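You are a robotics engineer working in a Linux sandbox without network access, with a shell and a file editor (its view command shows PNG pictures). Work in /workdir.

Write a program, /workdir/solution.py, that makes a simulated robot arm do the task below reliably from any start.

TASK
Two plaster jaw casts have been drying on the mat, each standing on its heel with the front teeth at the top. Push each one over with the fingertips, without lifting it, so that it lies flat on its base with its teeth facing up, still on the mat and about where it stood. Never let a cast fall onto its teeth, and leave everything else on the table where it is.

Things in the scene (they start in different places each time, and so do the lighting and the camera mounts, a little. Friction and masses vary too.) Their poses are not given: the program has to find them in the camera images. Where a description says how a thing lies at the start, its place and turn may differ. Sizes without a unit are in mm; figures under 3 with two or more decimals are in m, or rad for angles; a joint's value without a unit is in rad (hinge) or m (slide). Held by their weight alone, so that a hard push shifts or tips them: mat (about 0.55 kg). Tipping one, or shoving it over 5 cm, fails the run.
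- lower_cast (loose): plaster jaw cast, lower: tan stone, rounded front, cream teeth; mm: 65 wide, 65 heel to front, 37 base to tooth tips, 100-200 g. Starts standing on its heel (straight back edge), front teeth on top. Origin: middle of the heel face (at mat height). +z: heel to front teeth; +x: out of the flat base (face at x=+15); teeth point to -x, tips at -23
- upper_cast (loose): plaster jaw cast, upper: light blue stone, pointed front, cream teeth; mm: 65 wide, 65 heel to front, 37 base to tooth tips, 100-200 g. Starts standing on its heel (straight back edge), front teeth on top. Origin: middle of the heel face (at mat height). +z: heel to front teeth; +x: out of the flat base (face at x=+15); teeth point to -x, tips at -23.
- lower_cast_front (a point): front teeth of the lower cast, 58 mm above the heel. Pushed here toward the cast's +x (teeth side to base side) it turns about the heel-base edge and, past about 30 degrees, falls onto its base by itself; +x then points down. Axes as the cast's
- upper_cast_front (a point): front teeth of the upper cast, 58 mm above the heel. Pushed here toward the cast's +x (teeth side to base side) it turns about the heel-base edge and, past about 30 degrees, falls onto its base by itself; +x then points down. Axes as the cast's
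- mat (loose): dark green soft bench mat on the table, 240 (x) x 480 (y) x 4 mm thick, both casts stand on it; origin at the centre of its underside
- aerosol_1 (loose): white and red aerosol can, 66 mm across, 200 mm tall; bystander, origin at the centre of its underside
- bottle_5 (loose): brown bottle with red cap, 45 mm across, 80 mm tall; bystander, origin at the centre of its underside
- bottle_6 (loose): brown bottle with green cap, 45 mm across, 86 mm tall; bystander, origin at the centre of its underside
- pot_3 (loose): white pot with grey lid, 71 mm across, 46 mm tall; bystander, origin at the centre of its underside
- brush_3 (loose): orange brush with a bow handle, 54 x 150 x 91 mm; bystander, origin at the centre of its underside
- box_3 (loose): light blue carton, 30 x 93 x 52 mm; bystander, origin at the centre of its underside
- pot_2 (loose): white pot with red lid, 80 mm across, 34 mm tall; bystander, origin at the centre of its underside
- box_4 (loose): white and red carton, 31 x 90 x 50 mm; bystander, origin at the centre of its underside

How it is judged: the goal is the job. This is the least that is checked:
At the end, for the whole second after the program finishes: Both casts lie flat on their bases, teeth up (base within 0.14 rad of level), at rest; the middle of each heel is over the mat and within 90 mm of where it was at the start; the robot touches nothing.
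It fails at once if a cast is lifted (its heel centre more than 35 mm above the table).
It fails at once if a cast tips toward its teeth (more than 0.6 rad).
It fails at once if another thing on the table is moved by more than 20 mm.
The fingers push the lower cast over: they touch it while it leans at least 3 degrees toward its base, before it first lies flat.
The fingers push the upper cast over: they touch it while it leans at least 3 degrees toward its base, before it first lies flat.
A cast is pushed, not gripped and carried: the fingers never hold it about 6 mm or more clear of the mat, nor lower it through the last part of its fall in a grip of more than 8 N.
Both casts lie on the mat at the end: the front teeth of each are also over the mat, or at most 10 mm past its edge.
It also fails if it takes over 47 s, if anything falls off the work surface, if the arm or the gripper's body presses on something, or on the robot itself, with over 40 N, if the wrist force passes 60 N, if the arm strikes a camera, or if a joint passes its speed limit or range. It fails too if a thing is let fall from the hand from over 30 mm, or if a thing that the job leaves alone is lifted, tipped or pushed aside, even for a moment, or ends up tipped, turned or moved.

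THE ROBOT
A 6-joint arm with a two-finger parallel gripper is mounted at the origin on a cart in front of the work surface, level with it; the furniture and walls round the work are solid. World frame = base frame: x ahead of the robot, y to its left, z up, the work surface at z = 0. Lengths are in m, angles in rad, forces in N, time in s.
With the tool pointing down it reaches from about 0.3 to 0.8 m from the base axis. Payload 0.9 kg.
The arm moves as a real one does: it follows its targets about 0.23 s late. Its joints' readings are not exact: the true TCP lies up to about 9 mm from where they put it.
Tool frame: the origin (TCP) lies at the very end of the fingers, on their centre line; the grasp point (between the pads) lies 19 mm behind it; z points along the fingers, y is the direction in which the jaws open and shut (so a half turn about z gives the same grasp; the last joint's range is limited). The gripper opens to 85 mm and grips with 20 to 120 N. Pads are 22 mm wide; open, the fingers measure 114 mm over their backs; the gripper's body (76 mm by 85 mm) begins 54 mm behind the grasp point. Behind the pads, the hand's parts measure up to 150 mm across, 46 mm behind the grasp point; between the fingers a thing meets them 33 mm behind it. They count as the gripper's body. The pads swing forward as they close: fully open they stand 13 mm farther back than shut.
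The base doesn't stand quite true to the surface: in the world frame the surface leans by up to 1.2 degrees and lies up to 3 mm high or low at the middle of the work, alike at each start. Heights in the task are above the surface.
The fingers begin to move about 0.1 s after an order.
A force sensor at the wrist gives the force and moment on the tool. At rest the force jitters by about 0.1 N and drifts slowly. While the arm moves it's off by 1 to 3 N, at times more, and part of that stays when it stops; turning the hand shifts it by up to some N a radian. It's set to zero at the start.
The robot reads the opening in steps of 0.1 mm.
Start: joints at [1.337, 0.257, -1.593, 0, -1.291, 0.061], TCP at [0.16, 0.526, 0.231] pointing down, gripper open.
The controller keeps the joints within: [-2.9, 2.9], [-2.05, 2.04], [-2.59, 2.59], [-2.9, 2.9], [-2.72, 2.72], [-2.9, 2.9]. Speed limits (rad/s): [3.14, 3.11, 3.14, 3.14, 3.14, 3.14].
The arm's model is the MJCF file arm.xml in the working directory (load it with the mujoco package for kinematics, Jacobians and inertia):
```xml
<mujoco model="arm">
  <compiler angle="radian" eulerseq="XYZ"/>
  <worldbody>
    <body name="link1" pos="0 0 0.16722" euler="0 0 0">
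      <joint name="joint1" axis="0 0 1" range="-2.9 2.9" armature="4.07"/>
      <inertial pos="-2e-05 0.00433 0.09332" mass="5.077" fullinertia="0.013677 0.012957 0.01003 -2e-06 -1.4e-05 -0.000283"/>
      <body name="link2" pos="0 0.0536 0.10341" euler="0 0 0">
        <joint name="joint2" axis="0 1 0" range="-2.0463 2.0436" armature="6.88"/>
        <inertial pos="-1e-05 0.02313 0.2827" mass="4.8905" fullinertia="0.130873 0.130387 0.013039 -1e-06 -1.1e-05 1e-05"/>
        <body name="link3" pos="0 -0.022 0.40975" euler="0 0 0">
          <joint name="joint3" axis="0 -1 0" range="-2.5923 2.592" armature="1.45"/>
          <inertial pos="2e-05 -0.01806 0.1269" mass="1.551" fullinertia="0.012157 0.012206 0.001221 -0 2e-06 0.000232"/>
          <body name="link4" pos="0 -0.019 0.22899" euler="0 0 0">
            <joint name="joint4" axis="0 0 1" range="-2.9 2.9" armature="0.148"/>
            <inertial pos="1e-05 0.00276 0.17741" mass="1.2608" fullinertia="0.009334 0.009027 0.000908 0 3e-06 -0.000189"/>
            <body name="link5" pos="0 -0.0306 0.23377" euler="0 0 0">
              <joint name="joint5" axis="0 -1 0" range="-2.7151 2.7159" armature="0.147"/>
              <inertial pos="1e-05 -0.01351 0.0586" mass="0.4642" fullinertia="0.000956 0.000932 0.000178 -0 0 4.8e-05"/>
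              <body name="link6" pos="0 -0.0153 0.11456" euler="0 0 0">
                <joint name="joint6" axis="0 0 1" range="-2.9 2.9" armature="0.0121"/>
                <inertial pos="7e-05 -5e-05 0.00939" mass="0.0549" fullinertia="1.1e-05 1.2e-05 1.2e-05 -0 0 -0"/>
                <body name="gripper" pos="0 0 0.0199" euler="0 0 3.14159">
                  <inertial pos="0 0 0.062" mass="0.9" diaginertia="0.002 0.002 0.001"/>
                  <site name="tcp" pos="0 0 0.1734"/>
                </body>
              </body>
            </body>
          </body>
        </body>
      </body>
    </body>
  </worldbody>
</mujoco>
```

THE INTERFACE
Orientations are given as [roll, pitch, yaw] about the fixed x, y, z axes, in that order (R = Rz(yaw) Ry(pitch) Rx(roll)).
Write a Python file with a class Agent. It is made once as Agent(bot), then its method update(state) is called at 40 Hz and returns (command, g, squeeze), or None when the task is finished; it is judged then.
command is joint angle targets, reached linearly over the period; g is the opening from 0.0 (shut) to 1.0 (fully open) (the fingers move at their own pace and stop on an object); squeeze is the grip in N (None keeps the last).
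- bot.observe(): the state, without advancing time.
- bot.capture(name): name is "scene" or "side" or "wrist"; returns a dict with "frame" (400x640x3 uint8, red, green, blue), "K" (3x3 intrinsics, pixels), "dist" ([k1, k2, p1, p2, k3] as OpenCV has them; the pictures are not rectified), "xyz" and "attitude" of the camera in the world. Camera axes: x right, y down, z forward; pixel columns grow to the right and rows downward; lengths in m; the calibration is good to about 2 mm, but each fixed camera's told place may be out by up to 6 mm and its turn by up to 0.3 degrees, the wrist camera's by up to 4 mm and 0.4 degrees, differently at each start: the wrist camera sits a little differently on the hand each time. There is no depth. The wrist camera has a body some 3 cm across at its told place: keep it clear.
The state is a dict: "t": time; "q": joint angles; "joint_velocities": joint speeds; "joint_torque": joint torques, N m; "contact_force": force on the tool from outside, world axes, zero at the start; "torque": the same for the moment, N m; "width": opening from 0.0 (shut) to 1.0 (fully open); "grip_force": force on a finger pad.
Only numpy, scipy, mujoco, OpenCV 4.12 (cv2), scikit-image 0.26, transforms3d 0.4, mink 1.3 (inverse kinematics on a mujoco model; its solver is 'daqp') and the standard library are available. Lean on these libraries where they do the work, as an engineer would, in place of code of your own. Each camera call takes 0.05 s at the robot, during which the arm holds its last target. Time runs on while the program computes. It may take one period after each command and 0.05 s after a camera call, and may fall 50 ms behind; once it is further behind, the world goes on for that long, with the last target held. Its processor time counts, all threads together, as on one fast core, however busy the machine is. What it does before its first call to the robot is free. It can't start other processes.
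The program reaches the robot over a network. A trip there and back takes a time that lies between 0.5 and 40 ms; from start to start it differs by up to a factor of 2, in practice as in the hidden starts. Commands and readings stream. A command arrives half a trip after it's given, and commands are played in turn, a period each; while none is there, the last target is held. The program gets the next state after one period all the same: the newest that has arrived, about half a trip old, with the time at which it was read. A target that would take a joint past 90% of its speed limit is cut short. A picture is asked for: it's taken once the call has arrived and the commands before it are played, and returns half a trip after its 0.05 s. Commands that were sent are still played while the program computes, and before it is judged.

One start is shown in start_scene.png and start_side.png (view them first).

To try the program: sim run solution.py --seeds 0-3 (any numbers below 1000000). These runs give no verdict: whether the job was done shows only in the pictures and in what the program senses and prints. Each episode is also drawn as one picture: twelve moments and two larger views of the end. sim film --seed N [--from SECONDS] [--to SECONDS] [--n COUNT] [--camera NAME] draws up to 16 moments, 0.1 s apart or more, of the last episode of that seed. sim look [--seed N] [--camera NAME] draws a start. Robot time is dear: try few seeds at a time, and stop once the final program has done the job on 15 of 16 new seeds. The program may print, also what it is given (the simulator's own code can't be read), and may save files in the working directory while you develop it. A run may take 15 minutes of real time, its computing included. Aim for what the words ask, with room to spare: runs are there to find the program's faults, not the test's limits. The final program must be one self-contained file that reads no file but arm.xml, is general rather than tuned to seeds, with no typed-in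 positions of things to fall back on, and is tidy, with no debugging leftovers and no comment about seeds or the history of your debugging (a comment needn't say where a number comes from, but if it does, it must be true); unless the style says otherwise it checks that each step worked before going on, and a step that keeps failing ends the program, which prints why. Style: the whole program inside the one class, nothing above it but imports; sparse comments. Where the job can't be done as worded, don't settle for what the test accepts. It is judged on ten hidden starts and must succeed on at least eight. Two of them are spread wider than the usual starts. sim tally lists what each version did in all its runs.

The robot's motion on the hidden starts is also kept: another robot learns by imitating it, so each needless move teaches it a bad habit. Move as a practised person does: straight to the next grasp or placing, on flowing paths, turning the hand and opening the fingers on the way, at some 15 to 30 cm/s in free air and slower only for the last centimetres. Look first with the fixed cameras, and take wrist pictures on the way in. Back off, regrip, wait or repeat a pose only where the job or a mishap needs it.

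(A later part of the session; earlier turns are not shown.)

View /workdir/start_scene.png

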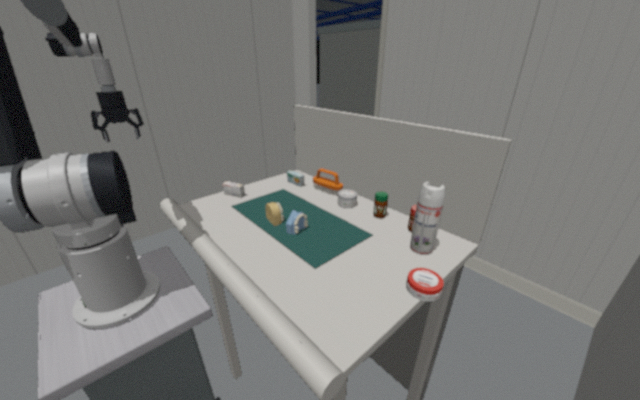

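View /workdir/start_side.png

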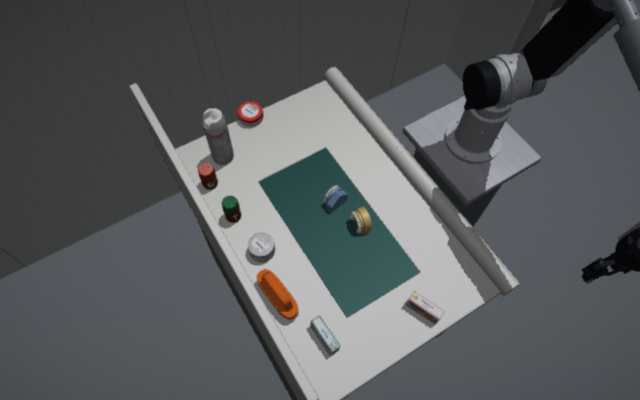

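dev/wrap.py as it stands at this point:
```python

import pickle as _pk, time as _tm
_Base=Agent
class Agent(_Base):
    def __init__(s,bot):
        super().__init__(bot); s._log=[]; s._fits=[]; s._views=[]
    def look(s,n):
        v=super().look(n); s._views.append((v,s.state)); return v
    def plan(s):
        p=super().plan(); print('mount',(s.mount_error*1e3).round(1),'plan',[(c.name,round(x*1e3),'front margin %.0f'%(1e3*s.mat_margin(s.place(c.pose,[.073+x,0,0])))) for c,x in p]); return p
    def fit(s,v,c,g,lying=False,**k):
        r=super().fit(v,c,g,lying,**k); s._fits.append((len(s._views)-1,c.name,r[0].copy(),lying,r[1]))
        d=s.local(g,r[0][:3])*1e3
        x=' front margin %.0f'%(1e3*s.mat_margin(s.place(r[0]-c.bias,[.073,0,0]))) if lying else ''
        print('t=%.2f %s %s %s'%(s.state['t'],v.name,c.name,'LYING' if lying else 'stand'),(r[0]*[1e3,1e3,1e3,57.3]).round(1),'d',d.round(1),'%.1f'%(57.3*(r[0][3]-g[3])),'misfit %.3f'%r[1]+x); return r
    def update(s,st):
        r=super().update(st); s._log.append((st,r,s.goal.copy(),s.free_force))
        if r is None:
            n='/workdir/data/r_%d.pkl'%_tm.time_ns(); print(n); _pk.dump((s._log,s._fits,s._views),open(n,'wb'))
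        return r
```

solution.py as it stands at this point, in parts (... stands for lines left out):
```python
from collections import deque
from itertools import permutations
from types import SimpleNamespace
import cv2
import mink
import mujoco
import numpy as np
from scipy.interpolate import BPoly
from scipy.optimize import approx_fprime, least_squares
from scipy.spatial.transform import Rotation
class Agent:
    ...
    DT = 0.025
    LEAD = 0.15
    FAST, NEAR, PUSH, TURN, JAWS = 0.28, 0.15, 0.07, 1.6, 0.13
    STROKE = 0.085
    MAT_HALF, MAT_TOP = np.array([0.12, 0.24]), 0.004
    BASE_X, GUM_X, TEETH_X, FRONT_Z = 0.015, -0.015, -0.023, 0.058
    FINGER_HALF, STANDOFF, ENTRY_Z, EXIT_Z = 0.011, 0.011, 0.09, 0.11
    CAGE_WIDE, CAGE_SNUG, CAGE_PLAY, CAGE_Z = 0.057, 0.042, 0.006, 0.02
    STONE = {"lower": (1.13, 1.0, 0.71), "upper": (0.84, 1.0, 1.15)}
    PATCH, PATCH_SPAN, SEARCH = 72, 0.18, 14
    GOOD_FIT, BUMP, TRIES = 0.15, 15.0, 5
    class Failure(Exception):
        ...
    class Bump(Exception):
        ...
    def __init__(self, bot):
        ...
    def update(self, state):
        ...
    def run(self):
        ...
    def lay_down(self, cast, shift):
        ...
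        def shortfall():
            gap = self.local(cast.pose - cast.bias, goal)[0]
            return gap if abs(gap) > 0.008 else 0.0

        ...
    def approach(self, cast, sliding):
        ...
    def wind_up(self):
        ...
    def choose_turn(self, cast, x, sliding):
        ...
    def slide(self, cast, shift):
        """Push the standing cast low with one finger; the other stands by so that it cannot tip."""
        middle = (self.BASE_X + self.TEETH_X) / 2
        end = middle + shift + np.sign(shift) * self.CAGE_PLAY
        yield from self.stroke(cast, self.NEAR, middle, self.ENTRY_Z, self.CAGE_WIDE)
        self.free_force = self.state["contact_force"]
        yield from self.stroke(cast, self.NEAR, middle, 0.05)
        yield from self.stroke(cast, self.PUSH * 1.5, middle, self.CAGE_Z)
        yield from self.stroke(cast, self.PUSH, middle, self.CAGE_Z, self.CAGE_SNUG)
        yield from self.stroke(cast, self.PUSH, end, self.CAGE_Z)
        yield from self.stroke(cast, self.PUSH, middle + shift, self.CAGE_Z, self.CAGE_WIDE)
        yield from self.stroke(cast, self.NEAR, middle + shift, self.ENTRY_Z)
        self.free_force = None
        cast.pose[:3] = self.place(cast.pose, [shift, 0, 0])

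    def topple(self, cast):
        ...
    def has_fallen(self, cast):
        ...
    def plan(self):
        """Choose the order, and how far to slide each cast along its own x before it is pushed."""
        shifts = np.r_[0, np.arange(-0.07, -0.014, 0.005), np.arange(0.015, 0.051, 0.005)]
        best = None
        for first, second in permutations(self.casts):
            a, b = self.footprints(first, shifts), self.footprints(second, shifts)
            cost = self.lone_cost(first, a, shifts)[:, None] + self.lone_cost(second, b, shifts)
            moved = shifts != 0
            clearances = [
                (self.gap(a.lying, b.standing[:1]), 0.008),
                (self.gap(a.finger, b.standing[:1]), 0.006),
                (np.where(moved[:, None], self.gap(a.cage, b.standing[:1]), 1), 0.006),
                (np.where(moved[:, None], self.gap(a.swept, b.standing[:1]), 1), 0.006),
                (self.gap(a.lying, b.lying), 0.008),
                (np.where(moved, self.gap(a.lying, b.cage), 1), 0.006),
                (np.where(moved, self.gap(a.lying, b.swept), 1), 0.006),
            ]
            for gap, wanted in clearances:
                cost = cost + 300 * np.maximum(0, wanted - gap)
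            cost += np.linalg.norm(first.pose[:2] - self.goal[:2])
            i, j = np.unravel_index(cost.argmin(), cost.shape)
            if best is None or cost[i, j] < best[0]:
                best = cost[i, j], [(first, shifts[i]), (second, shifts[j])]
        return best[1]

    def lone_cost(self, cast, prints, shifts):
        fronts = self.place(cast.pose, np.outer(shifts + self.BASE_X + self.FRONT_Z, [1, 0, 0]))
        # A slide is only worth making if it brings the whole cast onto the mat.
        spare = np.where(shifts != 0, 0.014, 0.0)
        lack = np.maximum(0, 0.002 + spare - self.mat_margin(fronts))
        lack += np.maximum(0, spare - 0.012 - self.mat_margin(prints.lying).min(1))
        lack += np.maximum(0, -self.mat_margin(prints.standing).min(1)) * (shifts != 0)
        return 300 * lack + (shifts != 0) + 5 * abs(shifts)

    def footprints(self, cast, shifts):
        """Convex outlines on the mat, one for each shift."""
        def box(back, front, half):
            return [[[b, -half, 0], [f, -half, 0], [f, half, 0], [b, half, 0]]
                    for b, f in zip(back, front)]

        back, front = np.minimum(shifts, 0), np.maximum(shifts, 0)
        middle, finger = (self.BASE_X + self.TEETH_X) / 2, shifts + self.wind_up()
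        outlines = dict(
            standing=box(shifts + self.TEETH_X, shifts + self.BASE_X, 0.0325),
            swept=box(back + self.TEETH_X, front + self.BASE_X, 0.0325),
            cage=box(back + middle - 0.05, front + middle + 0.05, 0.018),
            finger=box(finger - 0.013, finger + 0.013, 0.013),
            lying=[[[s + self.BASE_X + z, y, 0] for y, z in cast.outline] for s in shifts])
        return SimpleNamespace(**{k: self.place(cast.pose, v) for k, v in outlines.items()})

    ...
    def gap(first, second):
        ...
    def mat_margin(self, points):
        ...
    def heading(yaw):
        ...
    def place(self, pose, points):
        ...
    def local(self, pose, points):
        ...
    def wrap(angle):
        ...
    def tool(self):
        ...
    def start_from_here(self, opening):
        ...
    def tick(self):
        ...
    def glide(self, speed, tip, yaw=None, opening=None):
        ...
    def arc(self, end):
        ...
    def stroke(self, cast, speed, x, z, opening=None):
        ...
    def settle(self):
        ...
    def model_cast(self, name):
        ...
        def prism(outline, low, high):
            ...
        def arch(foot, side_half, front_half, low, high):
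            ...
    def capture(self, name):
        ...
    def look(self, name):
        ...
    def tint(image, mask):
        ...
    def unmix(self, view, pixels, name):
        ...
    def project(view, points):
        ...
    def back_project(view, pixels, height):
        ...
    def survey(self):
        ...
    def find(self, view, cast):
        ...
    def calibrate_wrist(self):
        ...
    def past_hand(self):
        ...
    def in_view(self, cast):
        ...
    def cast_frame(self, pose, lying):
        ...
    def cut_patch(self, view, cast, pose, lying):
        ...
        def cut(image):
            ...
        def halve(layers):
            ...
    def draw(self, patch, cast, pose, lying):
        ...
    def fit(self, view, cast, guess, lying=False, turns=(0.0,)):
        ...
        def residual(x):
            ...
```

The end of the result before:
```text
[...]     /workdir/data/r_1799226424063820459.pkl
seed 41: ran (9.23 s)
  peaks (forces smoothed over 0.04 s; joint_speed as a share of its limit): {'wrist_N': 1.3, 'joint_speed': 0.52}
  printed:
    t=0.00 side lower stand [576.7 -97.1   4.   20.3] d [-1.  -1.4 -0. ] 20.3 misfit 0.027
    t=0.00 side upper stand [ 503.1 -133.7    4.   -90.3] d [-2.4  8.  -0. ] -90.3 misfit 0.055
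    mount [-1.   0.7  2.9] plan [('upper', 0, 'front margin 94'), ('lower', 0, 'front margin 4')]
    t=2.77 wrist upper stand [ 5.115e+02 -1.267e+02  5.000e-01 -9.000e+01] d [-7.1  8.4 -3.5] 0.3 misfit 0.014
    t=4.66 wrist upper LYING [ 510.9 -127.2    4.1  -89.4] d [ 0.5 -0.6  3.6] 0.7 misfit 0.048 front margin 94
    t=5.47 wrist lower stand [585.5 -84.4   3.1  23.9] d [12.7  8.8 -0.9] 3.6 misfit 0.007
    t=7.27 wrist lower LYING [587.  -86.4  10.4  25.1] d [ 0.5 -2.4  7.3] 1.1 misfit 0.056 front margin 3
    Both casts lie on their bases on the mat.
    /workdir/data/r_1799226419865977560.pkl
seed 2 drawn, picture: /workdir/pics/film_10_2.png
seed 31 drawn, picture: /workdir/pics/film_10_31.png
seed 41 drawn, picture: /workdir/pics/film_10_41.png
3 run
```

```bash
cd /workdir; sim film --seed 31 --from 3.3 --to 4.8 --n 16 --camera wrist; python dev/plot.py data/r_1799226419865977560.pkl
```

View /workdir/pics/z.png

```text
picture: /workdir/pics/part_2_31.png
max dF 2.426472729221559
```

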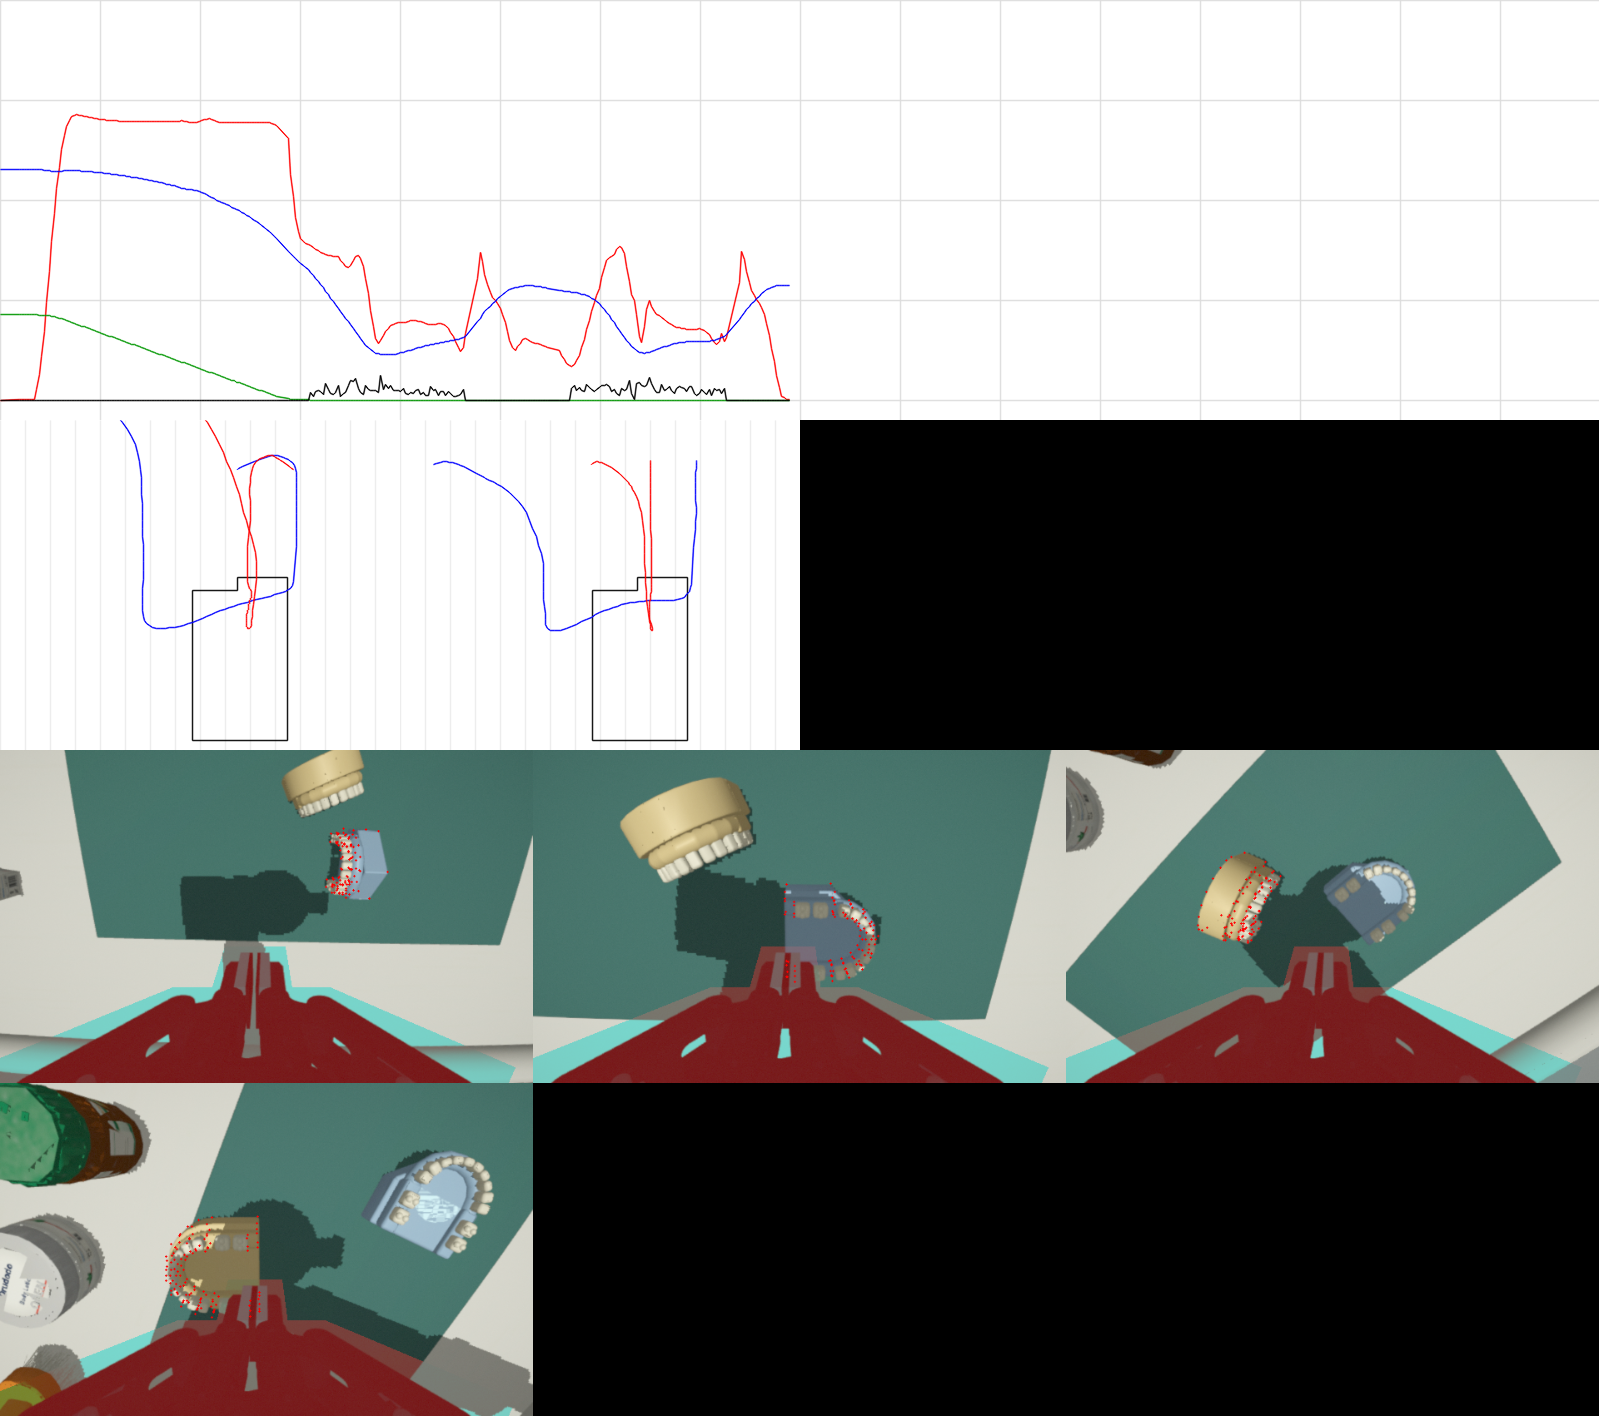

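View /workdir/pics/part_2_31.png

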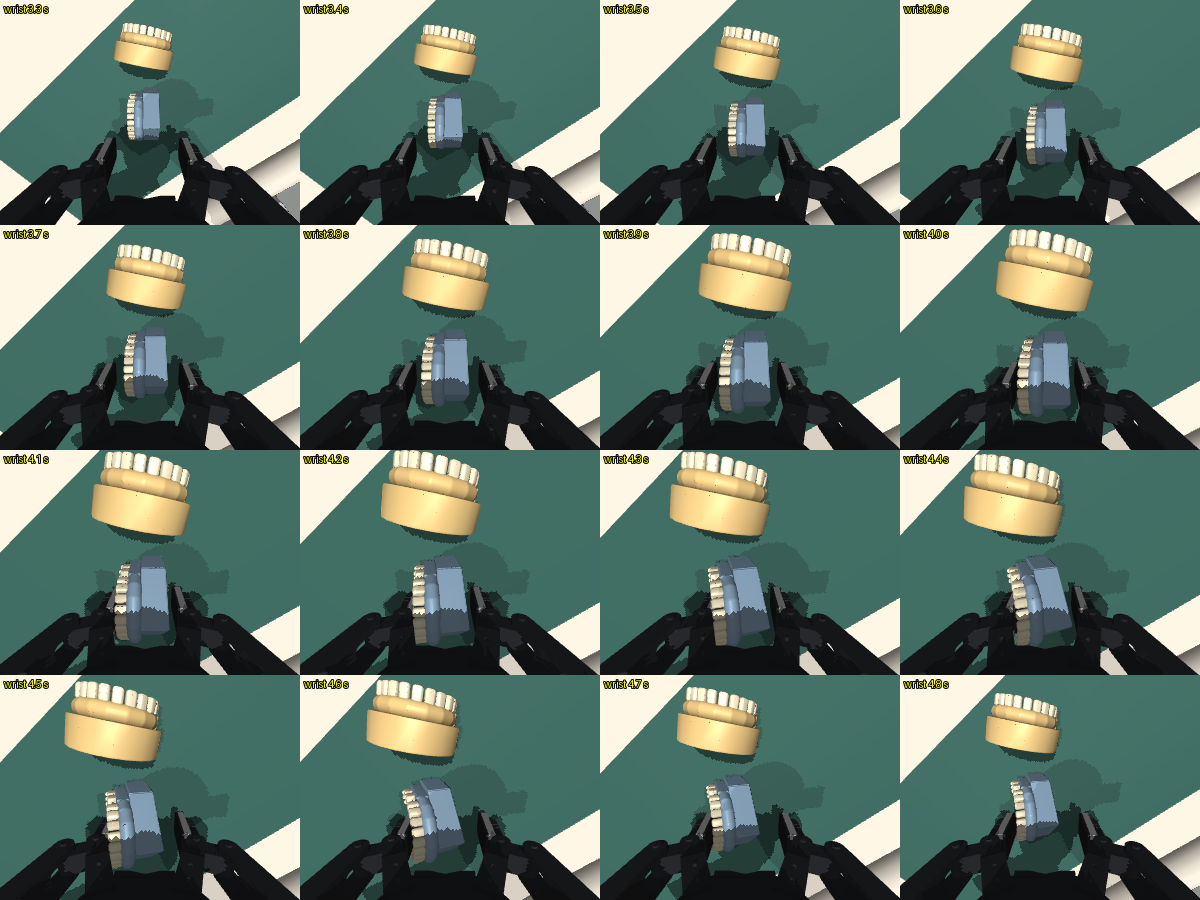

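```bash
cd /workdir; python - <<'E'
s=open('solution.py').read()
def rep(a,b):
    global s
    assert s.count(a)==1,a
    s=s.replace(a,b)
rep('''        """Choose the order, and how far to slide each cast along its own x before it is pushed."""
        shifts = np.r_[0, np.arange(-0.07, -0.014, 0.005), np.arange(0.015, 0.051, 0.005)]
''','''        """Choose the order, and how far to slide each cast toward its teeth before the push."""
        shifts = np.r_[0, np.linspace(-0.015, -0.075, 13)]
''')
rep("return gap if abs(gap) > 0.008 else 0.0","return gap if gap < -0.008 else 0.0")
rep("end = middle + shift + np.sign(shift) * self.CAGE_PLAY\n","end = middle + shift - self.CAGE_PLAY\n")
rep("Push the standing cast low with one finger; the other stands by so that it cannot tip.","Push the cast back low on its base; the other finger stands by so it cannot tip.")
rep("        back, front = np.minimum(shifts, 0), np.maximum(shifts, 0)\n","        start = np.zeros_like(shifts)\n")
rep("box(back + self.TEETH_X, front + self.BASE_X","box(shifts + self.TEETH_X, start + self.BASE_X")
rep("box(back + middle - 0.05, front + middle + 0.05","box(shifts + middle - 0.05, start + middle + 0.05")
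rep("        lack += np.maximum(0, -self.mat_margin(prints.standing).min(1)) * (shifts != 0)\n",
"""        for outline, overhang in ((prints.standing, 0.0), (prints.finger, 0.02)):
            lack += np.maximum(0, -self.mat_margin(outline).min(1) - overhang) * (shifts != 0)
""")
open('solution.py','w').write(s)
E
cat > dev/mc.py <<'E'
import sys,numpy as np,cv2
sys.path.insert(0,'.')
from solution import Agent
a=Agent(None);a.mat=np.array([.5,0,0,0]);a.goal=np.array([.16,.526,.23,0,0]);r=np.random.default_rng(0);n=0;bad=[];sl=0;N=2000
while n<N:
    for c in a.casts: c.pose=np.array([.5+r.uniform(-.088,.088),r.uniform(-.208,.208),.004,r.uniform(-3.14,3.14)])
    if np.linalg.norm(a.casts[0].pose[:2]-a.casts[1].pose[:2])<.08 or min(a.mat_margin(a.footprints(c,np.zeros(1)).standing).min() for c in a.casts)<0: continue
    n+=1;(f,s1),(g,s2)=a.plan();A=a.footprints(f,np.array([s1]));B=a.footprints(g,np.array([s2]));B0=a.footprints(g,np.zeros(1));sl+=bool(s1 or s2)
    m=dict(fall=a.gap(A.lying,B0.standing),fing=a.gap(A.finger,B0.standing),ll=a.gap(A.lying,B.lying))
    if s1: m.update(cage=a.gap(A.cage,B0.standing),sw=a.gap(A.swept,B0.standing))
    if s2: m.update(cage2=a.gap(A.lying,B.cage),sw2=a.gap(A.lying,B.swept))
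    m['f1']=a.mat_margin(a.place(f.pose,[.073+s1,0,0]))+.006;m['f2']=a.mat_margin(a.place(g.pose,[.073+s2,0,0]))+.006
    m={k:round(float(np.min(v))*1e3) for k,v in m.items() if np.min(v)<0.001}
    if m: bad.append((m,round(s1*1e3),round(s2*1e3),[np.round((c.pose-[.5,0,0,0])*[1e3,1e3,0,57.3]).tolist() for c in (f,g)]))
print(len(bad)/N,sl/N);[print(b) for b in bad]
E
python dev/mc.py
```

```text
0.0125 0.352
({'cage2': -8}, 0, -50, [[-14.0, 157.0, 0.0, -149.0], [87.0, 117.0, 0.0, -5.0]])
({'f2': -4}, 0, 0, [[-74.0, 118.0, 0.0, 26.0], [-74.0, 199.0, 0.0, -140.0]])
({'f1': 1}, 0, 0, [[71.0, 186.0, 0.0, -42.0], [-80.0, -36.0, 0.0, 66.0]])
({'sw2': -11}, 0, -55, [[13.0, 112.0, 0.0, 24.0], [87.0, 38.0, 0.0, -29.0]])
({'cage2': -5}, -75, -45, [[1.0, -29.0, 0.0, -12.0], [82.0, -24.0, 0.0, 19.0]])
({'f2': -9}, -40, 0, [[-70.0, 112.0, 0.0, -169.0], [-44.0, 194.0, 0.0, 57.0]])
({'cage': -3}, -60, -30, [[-17.0, -108.0, 0.0, -113.0], [-12.0, -190.0, 0.0, -128.0]])
({'fing': 0, 'cage2': 1}, 0, -35, [[-32.0, -167.0, 0.0, 130.0], [44.0, -204.0, 0.0, -36.0]])
({'ll': -1}, -50, 0, [[-87.0, -121.0, 0.0, 159.0], [-47.0, -195.0, 0.0, 60.0]])
({'f2': 0}, 0, 0, [[26.0, 136.0, 0.0, -156.0], [-61.0, 172.0, 0.0, 153.0]])
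({'ll': -1}, -75, 0, [[-26.0, 91.0, 0.0, -89.0], [-75.0, 27.0, 0.0, 39.0]])
({'ll': -6}, 0, 0, [[33.0, -184.0, 0.0, 112.0], [-76.0, -199.0, 0.0, 28.0]])
({'cage2': -25}, -75, -50, [[-8.0, 90.0, 0.0, -176.0], [-85.0, 57.0, 0.0, -155.0]])
({'f1': 1}, 0, 0, [[72.0, 194.0, 0.0, -43.0], [-59.0, -61.0, 0.0, -85.0]])
({'f1': -1}, 0, 0, [[-82.0, 203.0, 0.0, 37.0], [33.0, -96.0, 0.0, -159.0]])
({'cage2': -19}, -75, -45, [[3.0, -33.0, 0.0, -165.0], [-82.0, -34.0, 0.0, 178.0]])
({'cage': 0}, -45, 0, [[69.0, 127.0, 0.0, -97.0], [51.0, 47.0, 0.0, 137.0]])
({'cage': 1}, -50, -45, [[-31.0, -18.0, 0.0, -105.0], [-72.0, -95.0, 0.0, -173.0]])
({'sw2': -9}, 0, -50, [[18.0, -147.0, 0.0, -118.0], [82.0, -207.0, 0.0, -63.0]])
({'fing': -1}, 0, -35, [[-16.0, -111.0, 0.0, -171.0], [68.0, -127.0, 0.0, 10.0]])
({'cage2': -17}, -75, -40, [[10.0, 14.0, 0.0, 148.0], [-75.0, 15.0, 0.0, 167.0]])
({'f2': -2}, 0, 0, [[-35.0, 7.0, 0.0, -119.0], [-70.0, -198.0, 0.0, 142.0]])
({'cage': -1}, -65, 0, [[62.0, 72.0, 0.0, 61.0], [58.0, 153.0, 0.0, -140.0]])
({'sw2': -9}, 0, -50, [[21.0, -161.0, 0.0, 128.0], [-78.0, -193.0, 0.0, -180.0]])
({'ll': -2}, -75, 0, [[2.0, 33.0, 0.0, 71.0], [-81.0, 39.0, 0.0, 18.0]])
```

```bash
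cd /workdir; python - <<'E'
s=open('dev/wrap.py').read()
s=s.replace("        if r is None:\n","        if r is None:\n            s._views.append((s.capture('side'),st))\n")
s=s.replace("_Base=Agent","_Base=Agent; np.set_printoptions(suppress=True)")
open('dev/wrap.py','w').write(s)
E
cat > dev/ends.py <<'E'
import sys,re,pickle,cv2,numpy as np
txt=open(sys.argv[1]).read();rows=[]
for s,f in re.findall(r'seed (\d+): .*?(/workdir/data/r_\d+.pkl)',txt,re.S):
    log,fits,views=pickle.load(open(f,'rb'));a=views[0][0].image[60:380,160:480,::-1];b=views[-1][0].image[60:380,160:480,::-1]
    g=lambda i:cv2.cvtColor(i.copy(),6)
    rows.append(np.hstack([cv2.putText(np.dstack([g(a),g(b),g(b)]),s,(5,20),0,.7,(0,255,255),2),b]))
rows+=[rows[0]*0]*(-len(rows)%2)
cv2.imwrite('pics/e.png',cv2.resize(np.vstack([np.hstack(rows[i:i+2]) for i in range(0,len(rows),2)]),None,fx=1.5,fy=1.5,interpolation=cv2.INTER_CUBIC))
E
cat solution.py dev/wrap.py > dev/logged.py; sim run dev/logged.py --seeds 5,6,8,25,27,31,61,98 | tee dev/out.txt; python dev/ends.py dev/out.txt
```

View /workdir/pics/e.png

```text
seed 5: ran (12.22 s)
  peaks (forces smoothed over 0.04 s; joint_speed as a share of its limit): {'wrist_N': 1.9, 'joint_speed': 0.2}
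  printed:
    t=0.00 side lower stand [576.5  28.3   4.  -24.4] d [ -4.1 -10.3  -0. ] -24.4 misfit 0.021
    t=0.00 side upper stand [ 546.8 -318.7    4.   -67.8] d [-23.6 -13.5  -0. ] -67.8 misfit 0.095
    mount [-2.   2.3 -0.8] plan [('lower', 0, 'front margin 8'), ('upper', -55, 'front margin 19')]
    t=2.40 wrist lower stand [582.   29.5   2.4 -23.3] d [ 4.4  3.4 -1.6] 1.0 misfit 0.032
    t=4.26 wrist lower LYING [581.9  30.3   7.5 -23.1] d [-0.4  0.7  5.2] 0.3 misfit 0.085 front margin 8
    t=5.77 wrist upper stand [ 550.4 -320.2    2.1  -66.7] d [ 2.7  2.8 -1.9] 1.1 misfit 0.025
    t=8.45 wrist upper stand [ 531.7 -271.2    1.7  -67. ] d [ 2.6  2.2 -0.4] -0.3 misfit 0.025
    t=10.21 wrist upper LYING [ 531.6 -273.2    5.6  -65. ] d [ 1.8 -0.8  3.9] 2.0 misfit 0.049 front margin 16
    Both casts lie on their bases on the mat.
    /workdir/data/r_1799226509055295599.pkl
seed 6: ran (11.39 s)
  peaks (forces smoothed over 0.04 s; joint_speed as a share of its limit): {'wrist_N': 1.32, 'joint_speed': 0.31}
  printed:
    t=0.00 side lower stand [ 543.2   87.8    4.  -144.9] d [ 7.8  5.8 -0. ] -144.9 misfit 0.022
    t=0.00 side upper stand [646.5 -28.4   4.   30.7] d [-1.4 -1.8 -0. ] 30.7 misfit 0.029
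    mount [-2.1 -1.8  2.2] plan [('lower', 0, 'front margin 36'), ('upper', -45, 'front margin 17')]
    t=2.65 wrist lower stand [ 543.3   83.8    2.8 -143.7] d [ 2.3  3.4 -1.2] 1.2 misfit 0.008
    t=4.33 wrist lower LYING [ 542.4   86.3    6.3 -142.2] d [-0.7 -2.6  3.5] 1.5 misfit 0.055 front margin 36
    t=5.09 wrist upper stand [648.9 -32.5   5.6  31.3] d [ 0.  -4.7  1.6] 0.5 misfit 0.015
    t=7.62 wrist upper stand [613.3 -54.5   2.3  30.7] d [ 3.2 -0.3 -3.3] -0.6 misfit 0.012
    t=9.38 wrist upper LYING [614.8 -53.    8.2  33.5] d [2.1 0.5 5.8] 2.9 misfit 0.057 front margin 14
    Both casts lie on their bases on the mat.
    /workdir/data/r_1799226506973457659.pkl
seed 8: ran (9.41 s)
  peaks (forces smoothed over 0.04 s; joint_speed as a share of its limit): {'wrist_N': 1.1, 'joint_speed': 0.37}
  printed:
    t=0.00 side lower stand [ 533.2  183.6    4.  -159.5] d [10.8 -1.2 -0. ] -159.5 misfit 0.041
    t=0.00 side upper stand [ 563.5 -132.7    4.   -90.9] d [ 1.7 12.2 -0. ] -90.9 misfit 0.093
    mount [ 0.5 -2.   0. ] plan [('lower', 0, 'front margin 29'), ('upper', 0, 'front margin 29')]
    t=2.42 wrist lower stand [ 538.1  195.5    4.2 -159.5] d [-8.7 -9.5  0.2] -0.0 misfit 0.023
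    t=4.16 wrist lower LYING [ 538.   196.     6.  -159.3] d [-0.1 -0.5  1.8] 0.2 misfit 0.074 front margin 29
    t=5.50 wrist upper stand [ 570.3 -125.9    1.7  -91.6] d [-6.9  6.7 -2.3] -0.7 misfit 0.021
    t=7.37 wrist upper LYING [ 569.9 -124.4    5.5  -89.8] d [-1.5 -0.5  3.8] 1.8 misfit 0.039 front margin 31
    Both casts lie on their bases on the mat.
    /workdir/data/r_1799226508358078168.pkl
seed 25: ran (9.83 s)
  peaks (forces smoothed over 0.04 s; joint_speed as a share of its limit): {'wrist_N': 1.13, 'joint_speed': 0.27}
  printed:
    t=0.00 side lower stand [ 515.5 -304.5    4.  -186. ] d [  2.3 -11.3  -0. ] -186.0 misfit 0.020
    t=0.00 side upper stand [ 596.4 -123.6    4.   108.2] d [-0.3 -1.9 -0. ] 108.2 misfit 0.019
    mount [ 1.6 -2.8 -0.7] plan [('upper', 0, 'front margin 78'), ('lower', 0, 'front margin 32')]
    t=3.23 wrist upper stand [ 604.5 -130.3    0.6  107.9] d [-8.9 -5.6 -3.4] -0.3 misfit 0.012
    t=5.06 wrist upper LYING [ 603.9 -125.9    5.4  108.4] d [ 4.3 -0.8  4.8] 0.5 misfit 0.052 front margin 79
    t=5.97 wrist lower stand [ 523.  -311.8    5.  -185.9] d [-8.2  6.5  1. ] 0.1 misfit 0.003
    t=7.83 wrist lower LYING [ 524.1 -310.8    6.2 -184.7] d [-1.  -1.1  1.2] 1.2 misfit 0.041 front margin 33
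    Both casts lie on their bases on the mat.
    /workdir/data/r_1799226506998803882.pkl
seed 27: ran (11.75 s)
  peaks (forces smoothed over 0.04 s; joint_speed as a share of its limit): {'wrist_N': 1.69, 'joint_speed': 0.32}
  printed:
    t=0.00 side lower stand [ 511.1 -116.4    4.    56.6] d [ 0.7 -0.7  0. ] 56.6 misfit 0.011
    t=0.00 side upper stand [ 396.3  157.4    4.  -160.5] d [-1.4  9.4 -0. ] -160.5 misfit 0.038
    mount [-3.3 -0.4 -2.3] plan [('upper', -55, 'front margin 18'), ('lower', 0, 'front margin 49')]
    t=1.84 wrist upper stand [ 403.4  153.     0.  -160.1] d [-5.2  6.5 -4. ] 0.4 misfit 0.017
    t=4.68 wrist upper stand [ 453.1  171.1   -0.3 -159.8] d [ 2.1 -0.1 -0.4] 0.3 misfit 0.011
    t=6.45 wrist upper LYING [ 452.9  173.7    4.6 -160.2] d [-0.7 -2.5  5. ] -0.4 misfit 0.056 front margin 16
    t=7.79 wrist lower stand [ 522.6 -124.1    0.9   57.4] d [ -0.1 -13.8  -3.1] 0.8 misfit 0.006
    t=9.72 wrist lower LYING [ 521.1 -121.7    3.7   57.8] d [1.2 2.5 2.8] 0.4 misfit 0.038 front margin 51
    Both casts lie on their bases on the mat.
    /workdir/data/r_1799226528412399324.pkl
seed 31: ran (11.9 s)
  peaks (forces smoothed over 0.04 s; joint_speed as a share of its limit): {'wrist_N': 1.51, 'joint_speed': 0.47}
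  printed:
    t=0.00 side lower stand [ 506.3 -140.2    4.   131.9] d [-2.3 -4.4 -0. ] 131.9 misfit 0.022
    t=0.00 side upper stand [ 443.   -89.9    4.  -129.2] d [ 6.7  8.9 -0. ] -129.2 misfit 0.035
    mount [-3.8  1.2  0.7] plan [('upper', 0, 'front margin 76'), ('lower', -35, 'front margin 80')]
    t=2.62 wrist upper stand [ 455.5  -84.     2.9 -128.4] d [-12.5   5.9  -1.1] 0.8 misfit 0.014
    t=4.48 wrist upper LYING [ 452.9  -84.3    2.8 -128.6] d [ 1.8 -1.8 -0.1] -0.2 misfit 0.061 front margin 73
    t=5.67 wrist lower stand [ 517.5 -134.1    1.1  130.5] d [ -2.9 -12.4  -2.9] -1.5 misfit 0.013
    t=8.09 wrist lower stand [ 537.9 -160.3    1.5  130.3] d [1.8 1.5 0.3] -0.2 misfit 0.008
    t=9.87 wrist lower LYING [ 539.7 -159.9    4.3  129.9] d [-0.8 -1.6  2.8] -0.4 misfit 0.050 front margin 80
    Both casts lie on their bases on the mat.
    /workdir/data/r_1799226527527100848.pkl
seed 61: ran (9.23 s)
  peaks (forces smoothed over 0.04 s; joint_speed as a share of its limit): {'wrist_N': 1.09, 'joint_speed': 0.44}
  printed:
    t=0.00 side lower stand [ 523.   203.     4.  -109.8] d [ 3.   9.2 -0. ] -109.8 misfit 0.024
    t=0.00 side upper stand [522.1 -84.6   4.   77.2] d [-1.6 -3.1 -0. ] 77.2 misfit 0.037
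    mount [ 1.  -2.4 -3. ] plan [('lower', 0, 'front margin 52'), ('upper', 0, 'front margin 93')]
    t=2.17 wrist lower stand [ 533.9  211.     3.9 -109.6] d [-11.2   7.5  -0.1] 0.2 misfit 0.008
    t=3.93 wrist lower LYING [ 532.   212.     5.9 -110. ] d [-0.3 -2.   2. ] -0.4 misfit 0.051 front margin 50
    t=5.35 wrist upper stand [536.  -80.4  -0.9  77.5] d [  7.2 -12.6  -4.9] 0.4 misfit 0.013
    t=7.19 wrist upper LYING [536.1 -76.1   3.9  78.3] d [4.1 0.8 4.8] 0.8 misfit 0.051 front margin 92
    Both casts lie on their bases on the mat.
    /workdir/data/r_1799226527169805245.pkl
seed 98: ran (9.41 s)
  peaks (forces smoothed over 0.04 s; joint_speed as a share of its limit): {'wrist_N': 1.15, 'joint_speed': 0.23}
  printed:
    t=0.00 side lower stand [ 596.3  -26.2    4.  -176.9] d [ 6.  -8.2 -0. ] -176.9 misfit 0.043
    t=0.00 side upper stand [ 611.9 -106.6    4.    79.2] d [-2.4 -2.  -0. ] 79.2 misfit 0.056
    mount [ 0.8 -1.3  1.5] plan [('lower', 0, 'front margin 67'), ('upper', 0, 'front margin 71')]
    t=3.17 wrist lower stand [ 603.6  -25.5    3.6 -175.7] d [-7.3 -0.3 -0.4] 1.2 misfit 0.007
    t=4.88 wrist lower LYING [ 603.6  -25.5    3.6 -175.7] d [-0.  0.  0.] 0.0 misfit 0.046 front margin 67
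    t=5.58 wrist upper stand [ 621.7 -108.7   -1.6   81.7] d [ -0.2 -10.   -5.6] 2.4 misfit 0.016
    t=7.37 wrist upper LYING [ 622.7 -104.8    4.4   83.4] d [ 3.9 -0.4  5.9] 1.7 misfit 0.051 front margin 72
    Both casts lie on their bases on the mat.
    /workdir/data/r_1799226526726271157.pkl
seed 5 drawn, picture: /workdir/pics/film_18_5.png
seed 6 drawn, picture: /workdir/pics/film_18_6.png
seed 8 drawn, picture: /workdir/pics/film_18_8.png
seed 25 drawn, picture: /workdir/pics/film_18_25.png
seed 27 drawn, picture: /workdir/pics/film_18_27.png
seed 31 drawn, picture: /workdir/pics/film_18_31.png
seed 61 drawn, picture: /workdir/pics/film_18_61.png
seed 98 drawn, picture: /workdir/pics/film_18_98.png
8 run
```

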